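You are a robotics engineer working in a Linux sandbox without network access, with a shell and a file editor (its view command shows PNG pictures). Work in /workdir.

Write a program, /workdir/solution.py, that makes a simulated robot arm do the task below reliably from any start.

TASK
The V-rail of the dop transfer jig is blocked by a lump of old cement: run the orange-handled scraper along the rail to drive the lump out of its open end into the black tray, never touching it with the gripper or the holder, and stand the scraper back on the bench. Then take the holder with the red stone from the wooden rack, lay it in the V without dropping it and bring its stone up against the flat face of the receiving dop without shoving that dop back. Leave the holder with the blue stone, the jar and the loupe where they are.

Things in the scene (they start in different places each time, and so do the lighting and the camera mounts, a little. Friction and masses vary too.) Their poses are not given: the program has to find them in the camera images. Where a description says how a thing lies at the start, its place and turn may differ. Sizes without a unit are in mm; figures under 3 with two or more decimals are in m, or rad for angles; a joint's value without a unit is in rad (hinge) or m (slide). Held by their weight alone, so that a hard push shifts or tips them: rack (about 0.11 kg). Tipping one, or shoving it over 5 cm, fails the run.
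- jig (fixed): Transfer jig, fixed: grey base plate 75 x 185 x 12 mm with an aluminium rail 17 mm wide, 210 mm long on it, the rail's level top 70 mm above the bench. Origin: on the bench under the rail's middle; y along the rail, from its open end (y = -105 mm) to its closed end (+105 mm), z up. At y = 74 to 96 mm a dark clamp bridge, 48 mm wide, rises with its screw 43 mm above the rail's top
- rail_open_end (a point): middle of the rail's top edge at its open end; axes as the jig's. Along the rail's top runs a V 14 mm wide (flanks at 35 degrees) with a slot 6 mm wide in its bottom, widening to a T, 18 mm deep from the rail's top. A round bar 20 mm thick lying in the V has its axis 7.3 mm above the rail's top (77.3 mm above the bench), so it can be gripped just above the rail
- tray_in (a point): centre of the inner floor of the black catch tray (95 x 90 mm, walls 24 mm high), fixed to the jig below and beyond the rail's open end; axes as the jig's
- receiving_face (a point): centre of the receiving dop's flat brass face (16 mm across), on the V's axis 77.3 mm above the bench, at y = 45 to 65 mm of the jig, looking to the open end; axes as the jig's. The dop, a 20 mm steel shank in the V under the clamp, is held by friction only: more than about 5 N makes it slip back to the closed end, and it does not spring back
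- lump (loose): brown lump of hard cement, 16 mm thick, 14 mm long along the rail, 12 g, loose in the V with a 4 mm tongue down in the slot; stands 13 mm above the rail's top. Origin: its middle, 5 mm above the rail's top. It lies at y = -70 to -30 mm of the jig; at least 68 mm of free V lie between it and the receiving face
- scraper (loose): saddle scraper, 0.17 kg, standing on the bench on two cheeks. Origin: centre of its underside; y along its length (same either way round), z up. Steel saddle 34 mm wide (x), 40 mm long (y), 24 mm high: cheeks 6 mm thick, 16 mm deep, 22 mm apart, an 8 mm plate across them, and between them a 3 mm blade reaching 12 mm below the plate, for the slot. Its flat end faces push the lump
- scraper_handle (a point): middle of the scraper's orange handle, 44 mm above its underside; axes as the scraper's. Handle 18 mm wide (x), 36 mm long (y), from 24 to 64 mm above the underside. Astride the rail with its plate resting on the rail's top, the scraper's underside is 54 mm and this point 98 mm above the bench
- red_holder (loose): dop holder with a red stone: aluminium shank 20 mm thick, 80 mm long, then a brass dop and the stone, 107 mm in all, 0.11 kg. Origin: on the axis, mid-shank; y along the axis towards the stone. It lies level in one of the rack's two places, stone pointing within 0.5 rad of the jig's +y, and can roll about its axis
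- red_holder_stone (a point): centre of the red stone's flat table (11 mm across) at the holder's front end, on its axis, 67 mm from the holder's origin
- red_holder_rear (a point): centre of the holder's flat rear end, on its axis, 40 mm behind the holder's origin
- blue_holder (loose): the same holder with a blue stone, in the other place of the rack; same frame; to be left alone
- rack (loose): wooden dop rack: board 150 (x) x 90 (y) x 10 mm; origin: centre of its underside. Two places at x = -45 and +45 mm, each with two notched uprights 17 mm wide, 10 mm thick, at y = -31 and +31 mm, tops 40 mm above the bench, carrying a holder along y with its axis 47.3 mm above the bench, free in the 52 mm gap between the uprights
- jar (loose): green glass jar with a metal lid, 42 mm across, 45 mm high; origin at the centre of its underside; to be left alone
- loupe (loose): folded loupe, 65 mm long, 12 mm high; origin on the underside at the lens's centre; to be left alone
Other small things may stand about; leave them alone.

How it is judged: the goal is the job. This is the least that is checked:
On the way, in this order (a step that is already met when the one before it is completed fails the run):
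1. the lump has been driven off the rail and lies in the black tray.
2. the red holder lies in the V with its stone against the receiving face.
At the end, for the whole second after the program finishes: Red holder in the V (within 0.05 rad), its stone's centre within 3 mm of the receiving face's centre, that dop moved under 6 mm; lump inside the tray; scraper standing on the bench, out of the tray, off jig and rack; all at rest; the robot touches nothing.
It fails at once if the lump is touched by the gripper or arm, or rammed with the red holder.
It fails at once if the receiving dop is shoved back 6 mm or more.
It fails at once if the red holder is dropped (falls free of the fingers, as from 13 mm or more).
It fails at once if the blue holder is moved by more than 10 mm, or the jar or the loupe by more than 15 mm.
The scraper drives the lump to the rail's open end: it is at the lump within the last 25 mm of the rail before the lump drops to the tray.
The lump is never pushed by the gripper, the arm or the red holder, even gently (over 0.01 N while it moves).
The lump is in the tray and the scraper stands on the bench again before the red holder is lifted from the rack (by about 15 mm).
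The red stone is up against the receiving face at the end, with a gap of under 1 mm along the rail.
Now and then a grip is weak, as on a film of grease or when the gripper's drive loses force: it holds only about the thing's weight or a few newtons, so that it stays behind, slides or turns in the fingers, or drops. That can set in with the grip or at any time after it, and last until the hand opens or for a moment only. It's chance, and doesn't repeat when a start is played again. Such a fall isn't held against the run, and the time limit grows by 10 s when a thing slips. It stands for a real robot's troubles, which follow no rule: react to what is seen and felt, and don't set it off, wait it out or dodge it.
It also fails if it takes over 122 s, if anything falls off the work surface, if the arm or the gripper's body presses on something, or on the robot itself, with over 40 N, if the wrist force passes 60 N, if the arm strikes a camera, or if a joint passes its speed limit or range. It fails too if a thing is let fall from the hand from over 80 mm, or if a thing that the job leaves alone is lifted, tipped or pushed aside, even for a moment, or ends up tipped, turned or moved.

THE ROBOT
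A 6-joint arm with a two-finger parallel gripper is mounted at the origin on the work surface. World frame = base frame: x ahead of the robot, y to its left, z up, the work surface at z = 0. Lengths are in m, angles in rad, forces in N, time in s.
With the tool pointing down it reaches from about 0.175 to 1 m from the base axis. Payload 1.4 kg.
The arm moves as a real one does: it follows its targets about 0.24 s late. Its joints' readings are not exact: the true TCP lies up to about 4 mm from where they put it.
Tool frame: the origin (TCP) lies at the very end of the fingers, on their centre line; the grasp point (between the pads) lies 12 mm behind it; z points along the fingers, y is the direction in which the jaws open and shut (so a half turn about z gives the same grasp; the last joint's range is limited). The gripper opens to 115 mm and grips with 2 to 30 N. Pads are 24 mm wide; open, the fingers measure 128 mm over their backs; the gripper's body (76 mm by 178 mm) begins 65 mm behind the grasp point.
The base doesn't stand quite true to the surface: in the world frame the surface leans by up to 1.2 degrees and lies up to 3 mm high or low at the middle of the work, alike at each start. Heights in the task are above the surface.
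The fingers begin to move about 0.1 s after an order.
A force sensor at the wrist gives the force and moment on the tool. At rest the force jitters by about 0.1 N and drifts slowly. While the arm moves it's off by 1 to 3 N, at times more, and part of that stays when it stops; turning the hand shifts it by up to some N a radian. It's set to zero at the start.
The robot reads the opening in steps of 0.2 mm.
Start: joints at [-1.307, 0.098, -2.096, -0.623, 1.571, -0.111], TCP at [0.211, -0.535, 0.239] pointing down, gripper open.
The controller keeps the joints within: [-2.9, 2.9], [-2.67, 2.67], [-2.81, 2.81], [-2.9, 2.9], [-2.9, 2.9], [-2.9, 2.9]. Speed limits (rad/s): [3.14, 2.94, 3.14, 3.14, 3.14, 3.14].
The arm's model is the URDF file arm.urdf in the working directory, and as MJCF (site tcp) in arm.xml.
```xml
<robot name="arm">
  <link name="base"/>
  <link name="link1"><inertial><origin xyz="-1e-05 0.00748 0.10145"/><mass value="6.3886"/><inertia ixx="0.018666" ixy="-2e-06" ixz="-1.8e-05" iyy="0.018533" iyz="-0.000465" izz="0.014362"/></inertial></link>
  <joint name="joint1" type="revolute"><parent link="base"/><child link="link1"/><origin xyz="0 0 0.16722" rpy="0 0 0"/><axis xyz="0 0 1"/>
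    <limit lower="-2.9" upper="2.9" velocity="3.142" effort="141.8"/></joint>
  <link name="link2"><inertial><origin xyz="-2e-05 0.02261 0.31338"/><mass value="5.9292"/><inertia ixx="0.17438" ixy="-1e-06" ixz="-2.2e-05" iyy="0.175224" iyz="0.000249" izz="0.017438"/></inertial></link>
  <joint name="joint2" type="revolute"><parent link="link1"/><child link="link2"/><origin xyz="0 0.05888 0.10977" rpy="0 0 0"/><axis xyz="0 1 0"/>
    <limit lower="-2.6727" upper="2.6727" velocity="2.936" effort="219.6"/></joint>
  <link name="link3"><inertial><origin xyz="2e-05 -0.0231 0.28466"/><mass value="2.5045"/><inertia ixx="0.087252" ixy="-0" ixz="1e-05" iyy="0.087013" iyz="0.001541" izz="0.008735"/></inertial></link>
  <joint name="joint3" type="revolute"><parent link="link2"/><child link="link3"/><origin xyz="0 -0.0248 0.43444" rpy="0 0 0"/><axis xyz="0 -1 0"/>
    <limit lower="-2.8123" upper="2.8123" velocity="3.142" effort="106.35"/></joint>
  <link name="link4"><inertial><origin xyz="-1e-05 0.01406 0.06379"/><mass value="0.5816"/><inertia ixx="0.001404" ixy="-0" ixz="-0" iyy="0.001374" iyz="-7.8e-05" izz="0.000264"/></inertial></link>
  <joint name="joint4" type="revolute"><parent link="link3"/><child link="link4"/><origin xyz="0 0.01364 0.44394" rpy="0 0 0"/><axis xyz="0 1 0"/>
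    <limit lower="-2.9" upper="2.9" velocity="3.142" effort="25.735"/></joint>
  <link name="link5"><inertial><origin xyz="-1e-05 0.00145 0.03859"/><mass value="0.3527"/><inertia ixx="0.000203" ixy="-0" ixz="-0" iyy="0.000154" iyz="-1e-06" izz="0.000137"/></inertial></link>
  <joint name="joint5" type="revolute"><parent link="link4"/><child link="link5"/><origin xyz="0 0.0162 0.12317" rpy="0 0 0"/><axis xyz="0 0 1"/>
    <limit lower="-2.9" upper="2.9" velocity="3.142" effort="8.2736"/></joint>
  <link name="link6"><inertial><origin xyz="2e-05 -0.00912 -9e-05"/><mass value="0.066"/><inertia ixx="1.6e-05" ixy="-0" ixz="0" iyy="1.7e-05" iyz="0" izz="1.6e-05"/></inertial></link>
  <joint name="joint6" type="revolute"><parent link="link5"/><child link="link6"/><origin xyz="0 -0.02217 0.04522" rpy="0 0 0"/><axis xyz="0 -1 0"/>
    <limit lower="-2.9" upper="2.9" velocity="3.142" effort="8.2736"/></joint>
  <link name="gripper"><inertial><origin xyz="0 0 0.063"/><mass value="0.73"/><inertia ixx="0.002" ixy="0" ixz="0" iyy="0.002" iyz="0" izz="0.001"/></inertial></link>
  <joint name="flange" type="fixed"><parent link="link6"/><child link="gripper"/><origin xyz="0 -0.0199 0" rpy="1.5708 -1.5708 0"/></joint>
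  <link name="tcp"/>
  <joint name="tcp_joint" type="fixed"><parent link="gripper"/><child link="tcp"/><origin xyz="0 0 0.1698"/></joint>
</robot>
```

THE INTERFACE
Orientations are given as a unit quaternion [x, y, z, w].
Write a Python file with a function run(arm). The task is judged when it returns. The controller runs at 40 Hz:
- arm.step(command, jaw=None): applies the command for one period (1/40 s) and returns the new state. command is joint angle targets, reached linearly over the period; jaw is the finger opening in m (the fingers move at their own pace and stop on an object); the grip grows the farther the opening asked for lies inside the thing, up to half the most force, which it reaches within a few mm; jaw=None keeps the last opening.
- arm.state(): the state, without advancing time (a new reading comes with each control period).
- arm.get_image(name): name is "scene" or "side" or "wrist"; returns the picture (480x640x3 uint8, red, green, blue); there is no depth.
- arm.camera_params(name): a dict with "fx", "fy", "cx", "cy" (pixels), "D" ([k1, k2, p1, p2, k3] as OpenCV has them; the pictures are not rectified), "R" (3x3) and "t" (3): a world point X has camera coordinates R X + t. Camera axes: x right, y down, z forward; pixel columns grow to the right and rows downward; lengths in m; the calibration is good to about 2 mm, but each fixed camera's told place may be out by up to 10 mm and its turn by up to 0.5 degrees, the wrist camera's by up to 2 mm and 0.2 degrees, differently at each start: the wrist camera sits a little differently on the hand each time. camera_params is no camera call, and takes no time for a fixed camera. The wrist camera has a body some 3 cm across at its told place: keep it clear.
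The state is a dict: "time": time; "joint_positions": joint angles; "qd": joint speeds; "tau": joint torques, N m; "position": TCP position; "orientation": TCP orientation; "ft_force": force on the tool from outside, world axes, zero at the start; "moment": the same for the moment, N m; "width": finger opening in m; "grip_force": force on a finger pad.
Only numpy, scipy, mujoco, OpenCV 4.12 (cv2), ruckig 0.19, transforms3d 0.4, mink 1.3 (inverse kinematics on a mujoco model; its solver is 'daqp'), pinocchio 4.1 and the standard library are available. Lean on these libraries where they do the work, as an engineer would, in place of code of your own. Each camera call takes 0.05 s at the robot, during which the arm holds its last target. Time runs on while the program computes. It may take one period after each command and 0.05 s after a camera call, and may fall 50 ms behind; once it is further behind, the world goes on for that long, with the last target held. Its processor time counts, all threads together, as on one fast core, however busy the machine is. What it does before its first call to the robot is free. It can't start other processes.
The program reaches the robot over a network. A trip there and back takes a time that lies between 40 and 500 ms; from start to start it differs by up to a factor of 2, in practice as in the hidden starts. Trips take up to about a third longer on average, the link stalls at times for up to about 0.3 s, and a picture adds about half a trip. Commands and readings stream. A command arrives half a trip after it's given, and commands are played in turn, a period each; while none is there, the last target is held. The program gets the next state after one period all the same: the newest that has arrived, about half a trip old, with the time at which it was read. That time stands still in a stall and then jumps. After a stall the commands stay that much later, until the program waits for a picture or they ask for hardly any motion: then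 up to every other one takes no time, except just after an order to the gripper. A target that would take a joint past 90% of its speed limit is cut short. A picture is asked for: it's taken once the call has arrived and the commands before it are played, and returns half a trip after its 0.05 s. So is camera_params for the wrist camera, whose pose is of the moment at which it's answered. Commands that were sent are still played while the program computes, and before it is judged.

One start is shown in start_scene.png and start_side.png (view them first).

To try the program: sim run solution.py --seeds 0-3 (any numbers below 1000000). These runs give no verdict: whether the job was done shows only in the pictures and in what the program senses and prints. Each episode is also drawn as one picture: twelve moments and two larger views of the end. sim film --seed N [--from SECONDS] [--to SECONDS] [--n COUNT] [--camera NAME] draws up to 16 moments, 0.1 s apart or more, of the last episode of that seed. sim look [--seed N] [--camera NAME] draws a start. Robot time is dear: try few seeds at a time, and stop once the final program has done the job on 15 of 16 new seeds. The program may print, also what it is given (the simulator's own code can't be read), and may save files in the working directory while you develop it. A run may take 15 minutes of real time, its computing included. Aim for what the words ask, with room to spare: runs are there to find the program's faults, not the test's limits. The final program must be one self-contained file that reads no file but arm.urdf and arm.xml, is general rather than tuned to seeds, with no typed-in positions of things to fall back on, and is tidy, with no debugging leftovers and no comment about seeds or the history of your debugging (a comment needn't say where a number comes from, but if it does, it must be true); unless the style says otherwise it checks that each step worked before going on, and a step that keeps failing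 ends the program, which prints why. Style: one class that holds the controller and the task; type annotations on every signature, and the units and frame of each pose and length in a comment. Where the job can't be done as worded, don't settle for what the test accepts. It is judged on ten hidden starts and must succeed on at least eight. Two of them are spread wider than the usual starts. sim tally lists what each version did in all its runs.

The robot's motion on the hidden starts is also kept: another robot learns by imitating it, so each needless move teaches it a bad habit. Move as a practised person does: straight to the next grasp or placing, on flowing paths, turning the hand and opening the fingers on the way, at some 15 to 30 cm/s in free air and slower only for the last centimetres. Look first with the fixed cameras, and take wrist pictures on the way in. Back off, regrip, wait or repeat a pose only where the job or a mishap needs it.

View /workdir/start_scene.png

View /workdir/start_side.png

```bash
cd /workdir; ls -la; cat arm.xml; sim --help; sim run --help; sim look --help; sim film --help; nproc; python -V
```

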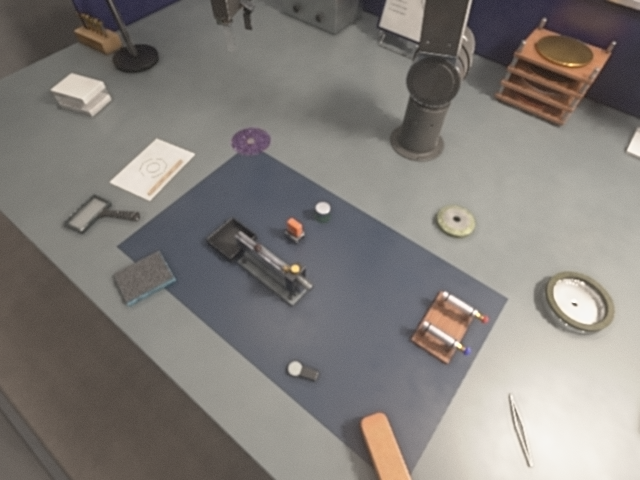

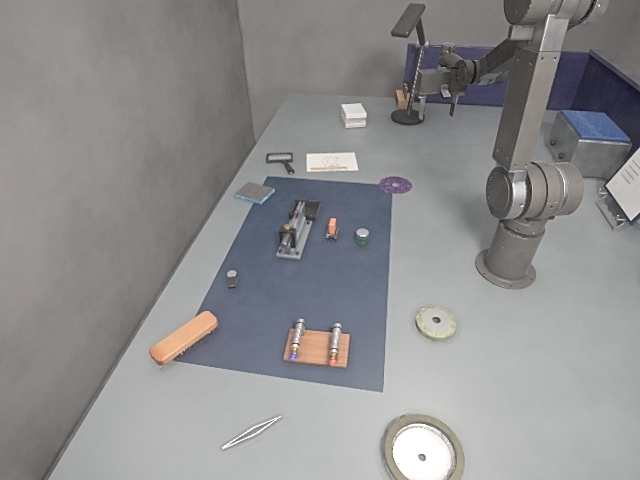

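```text
total 776
drwxr-xr-x  3 agent agent   4096 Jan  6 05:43 .
drwxr-xr-x 23 root  root    4096 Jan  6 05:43 ..
-rw-r--r--  1 agent agent   3050 Jan  1  1970 arm.urdf
-rw-r--r--  1 agent agent   2087 Jan  1  1970 arm.xml
drwxr-xr-x  2 agent agent   4096 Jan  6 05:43 pics
-rw-r--r--  1 agent agent 392664 Jan  1  1970 start_scene.png
-rw-r--r--  1 agent agent 380118 Jan  1  1970 start_side.png
<mujoco model="arm">
  <compiler angle="radian" eulerseq="XYZ"/>
  <worldbody>
    <body name="link1" pos="0 0 0.16722" euler="0 0 0">
      <joint name="joint1" axis="0 0 1" range="-2.9 2.9" armature="4.1"/>
      <inertial pos="-1e-05 0.00748 0.10145" mass="6.3886" fullinertia="0.018666 0.018533 0.014362 -2e-06 -1.8e-05 -0.000465"/>
      <body name="link2" pos="0 0.05888 0.10977" euler="0 0 0">
        <joint name="joint2" axis="0 1 0" range="-2.6727 2.6727" armature="10.9"/>
        <inertial pos="-2e-05 0.02261 0.31338" mass="5.9292" fullinertia="0.17438 0.175224 0.017438 -1e-06 -2.2e-05 0.000249"/>
        <body name="link3" pos="0 -0.0248 0.43444" euler="0 0 0">
          <joint name="joint3" axis="0 -1 0" range="-2.8123 2.8123" armature="3.72"/>
          <inertial pos="2e-05 -0.0231 0.28466" mass="2.5045" fullinertia="0.087252 0.087013 0.008735 -0 1e-05 0.001541"/>
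          <body name="link4" pos="0 0.01364 0.44394" euler="0 0 0">
            <joint name="joint4" axis="0 1 0" range="-2.9 2.9" armature="0.237"/>
            <inertial pos="-1e-05 0.01406 0.06379" mass="0.5816" fullinertia="0.001404 0.001374 0.000264 -0 -0 -7.8e-05"/>
            <body name="link5" pos="0 0.0162 0.12317" euler="0 0 0">
              <joint name="joint5" axis="0 0 1" range="-2.9 2.9" armature="0.0234"/>
              <inertial pos="-1e-05 0.00145 0.03859" mass="0.3527" fullinertia="0.000203 0.000154 0.000137 -0 -0 -1e-06"/>
              <body name="link6" pos="0 -0.02217 0.04522" euler="0 0 0">
                <joint name="joint6" axis="0 -1 0" range="-2.9 2.9" armature="0.0195"/>
                <inertial pos="2e-05 -0.00912 -9e-05" mass="0.066" fullinertia="1.6e-05 1.7e-05 1.6e-05 -0 0 0"/>
                <body name="gripper" pos="0 -0.0199 0" euler="1.5708 -1.5708 0">
                  <inertial pos="0 0 0.063" mass="0.73" diaginertia="0.002 0.002 0.001"/>
                  <site name="tcp" pos="0 0 0.1698"/>
                </body>
              </body>
            </body>
          </body>
        </body>
      </body>
    </body>
  </worldbody>
</mujoco>usage: sim [-h] {run,look,film,tally} ...

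positional arguments:
  {run,look,film,tally}

options:
  -h, --help            show this help message and exit
usage: sim run [-h] [--seeds SEEDS] [--film] program

positional arguments:
  program

options:
  -h, --help     show this help message and exit
  --seeds SEEDS
  --film
usage: sim look [-h] [--seed SEED] [--camera CAMERA]

options:
  -h, --help       show this help message and exit
  --seed SEED
  --camera CAMERA
usage: sim film [-h] [--seed SEED] [--from START] [--to STOP] [--n N]
                [--camera CAMERA]

options:
  -h, --help       show this help message and exit
  --seed SEED
  --from START
  --to STOP
  --n N
  --camera CAMERA
4
Python 3.13.15
```

```bash
cd /workdir; for s in 0 1 2; do sim look --seed $s; done; sim look --seed 0 --camera wrist; ls -la pics; sim tally
```

```text
picture: /workdir/pics/look_1.png
picture: /workdir/pics/look_2.png
picture: /workdir/pics/look_3.png
picture: /workdir/pics/look_4.png
total 1500
drwxr-xr-x 2 agent agent   4096 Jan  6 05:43 .
drwxr-xr-x 3 agent agent   4096 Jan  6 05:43 ..
-rw-r--r-- 1 agent agent 393996 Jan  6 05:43 look_1.png
-rw-r--r-- 1 agent agent 394704 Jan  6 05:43 look_2.png
-rw-r--r-- 1 agent agent 394357 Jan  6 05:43 look_3.png
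-rw-r--r-- 1 agent agent 335151 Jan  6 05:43 look_4.png
no runs yet
```

```bash
cd /workdir; mkdir -p dev data; cat > dev/grab.py <<'E'
import numpy as np, pickle, time, os
def run(arm):
    d={}
    s=arm.state(); print(s)
    for n in ("scene","side","wrist"):
        d[n]=(arm.get_image(n),arm.camera_params(n)); print(n,arm.state()['time'],d[n][1])
    d['s']=arm.state()
    k=len(os.listdir('/workdir/data'))
    pickle.dump(d,open(f'/workdir/data/g{k}.pkl','wb'))
E
sim run dev/grab.py --seeds 0; ls data; python -c "
import cv2,numpy as np
a=[cv2.imread(f'pics/look_{i}.png') for i in (1,2,3,4)]
cv2.imwrite('pics/m.png',np.vstack([np.hstack(a[:2]),np.hstack(a[2:])]))"
```

View /workdir/pics/m.png

```text
seed 0: ran (3.93 s)
  peaks (forces smoothed over 0.04 s; joint_speed as a share of its limit): {'wrist_N': 0.03, 'joint_speed': 0.0}
  printed:
    {'time': 0.0, 'joint_positions': array([-1.30740536,  0.09858426, -2.09715194, -0.62242148,  1.57079876,
           -0.11140321]), 'qd': array([ 0.00048872, -0.00023101, -0.00141845,  0.000665  , -0.00064972,
           -0.00028667]), 'tau': array([ 1.34199579e-01, -1.76314275e+01,  1.40851926e+01, -2.27866147e+00,
            1.16800191e-03,  2.58613910e-03]), 'position': array([ 0.21028828, -0.53432779,  0.23730074]), 'orientation': array([ 8.26461988e-01, -5.62991117e-01, -9.54625967e-04, -8.21144134e-04]), 'ft_force': array([0., 0., 0.]), 'moment': array([-4.88220522e-05, -6.86941872e-04,  4.15538282e-04]), 'grip_force': 0.0, 'width': 0.115107}
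    scene 0.5 {'fx': 382.11323597395216, 'fy': 382.11323597395216, 'cx': 313.2205188762349, 'cy': 241.0153771310908, 'D': array([-0.00730243,  0.        ,  0.        ,  0.        ,  0.        ]), 'R': array([[-0.59948106,  0.80027339,  0.01360005],
           [ 0.66865582,  0.5100814 , -0.54103268],
           [-0.43991119, -0.31524509, -0.8408916 ]]), 't': array([ 0.29842426, -0.34752179,  1.24435232])}
    side 1.25 {'fx': 394.97349993626625, 'fy': 394.97349993626625, 'cx': 316.140103930224, 'cy': 233.89473965269704, 'D': array([-0.05221908,  0.        ,  0.        ,  0.        ,  0.        ]), 'R': array([[-0.9832464 , -0.18042839,  0.02592529],
           [-0.13341663,  0.61543718, -0.77681213],
           [ 0.12420357, -0.76725659, -0.62919854]]), 't': array([0.55816776, 0.11390454, 1.14898437])}
    wrist 2.3833 {'fx': 506.50443452991647, 'fy': 506.50443452991647, 'cx': 316.91099851284827, 'cy': 227.93612280426828, 'D': array([-0.01688084,  0.        ,  0.        ,  0.        ,  0.        ]), 'R': array([[-9.31010221e-01, -3.64993052e-01,  1.99576624e-04],
           [-3.52085864e-01,  8.98230920e-01,  2.63090779e-01],
           [-9.62055722e-02,  2.44869936e-01, -9.64771062e-01]]), 't': array([-0.00946626,  0.51966953,  0.54469945])}
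1 run
g0.pkl
```

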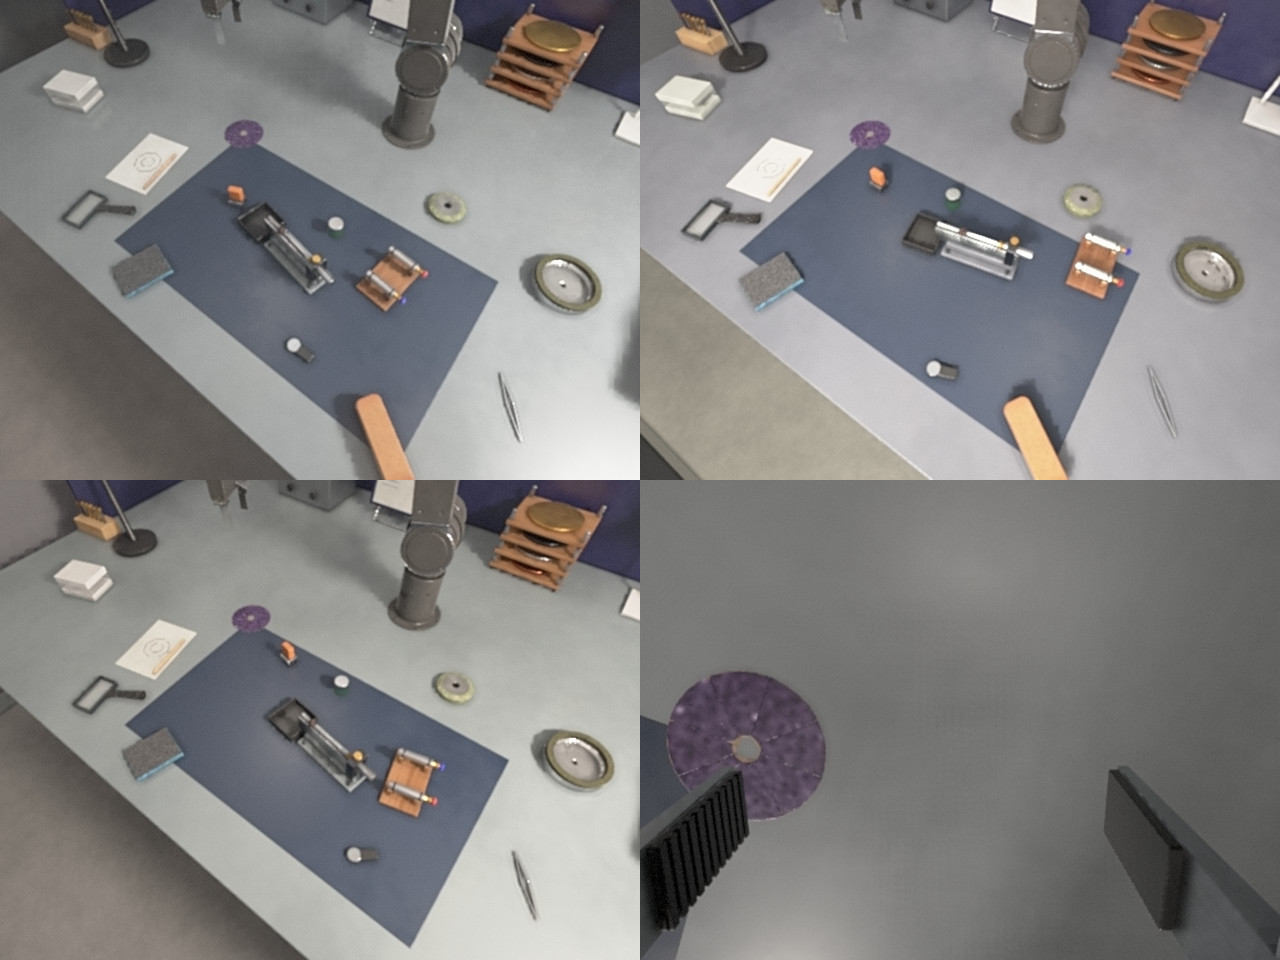

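```bash
cd /workdir; cat > dev/t.py <<'E'
import pickle,numpy as np,cv2
from scipy.spatial.transform import Rotation as Ro
np.set_printoptions(precision=4,suppress=True)
d=pickle.load(open('data/g0.pkl','rb'))
s=d['s'];Rt=Ro.from_quat(s['orientation']).as_matrix();p=d['wrist'][1]
print(Rt.T@(-p['R'].T@p['t']-s['position']));print(Rt.T@p['R'].T)
def ortho(im,p,h):
    X,Y=np.meshgrid(np.arange(0.15,0.85,.001),np.arange(-.5,.5,.001),indexing='ij')
    P=np.stack([X,Y,X*0+h],-1).reshape(-1,3)@p['R'].T+p['t']
    x=P[:,:2]/P[:,2:];x*=1+p['D'][0]*(x**2).sum(1,keepdims=True)
    return cv2.remap(im,(x[:,0]*p['fx']+p['cx']).reshape(X.shape).astype('f'),(x[:,1]*p['fy']+p['cy']).reshape(X.shape).astype('f'),cv2.INTER_CUBIC)
for n in('scene','side'):print(-d[n][1]['R'].T@d[n][1]['t'])
cv2.imwrite('pics/m.png',np.vstack([ortho(*d[n],0.0) for n in('scene','side')])[...,::-1])
E
python dev/t.py
```

View /workdir/pics/m.png

```text
[ 0.0701  0.0102 -0.1517]
[[-0.0012 -0.9654 -0.2607]
 [ 1.     -0.0013  0.0002]
 [-0.0005 -0.2607  0.9654]]
[0.9587 0.3307 0.8543]
[0.4213 0.9122 0.797 ]
```

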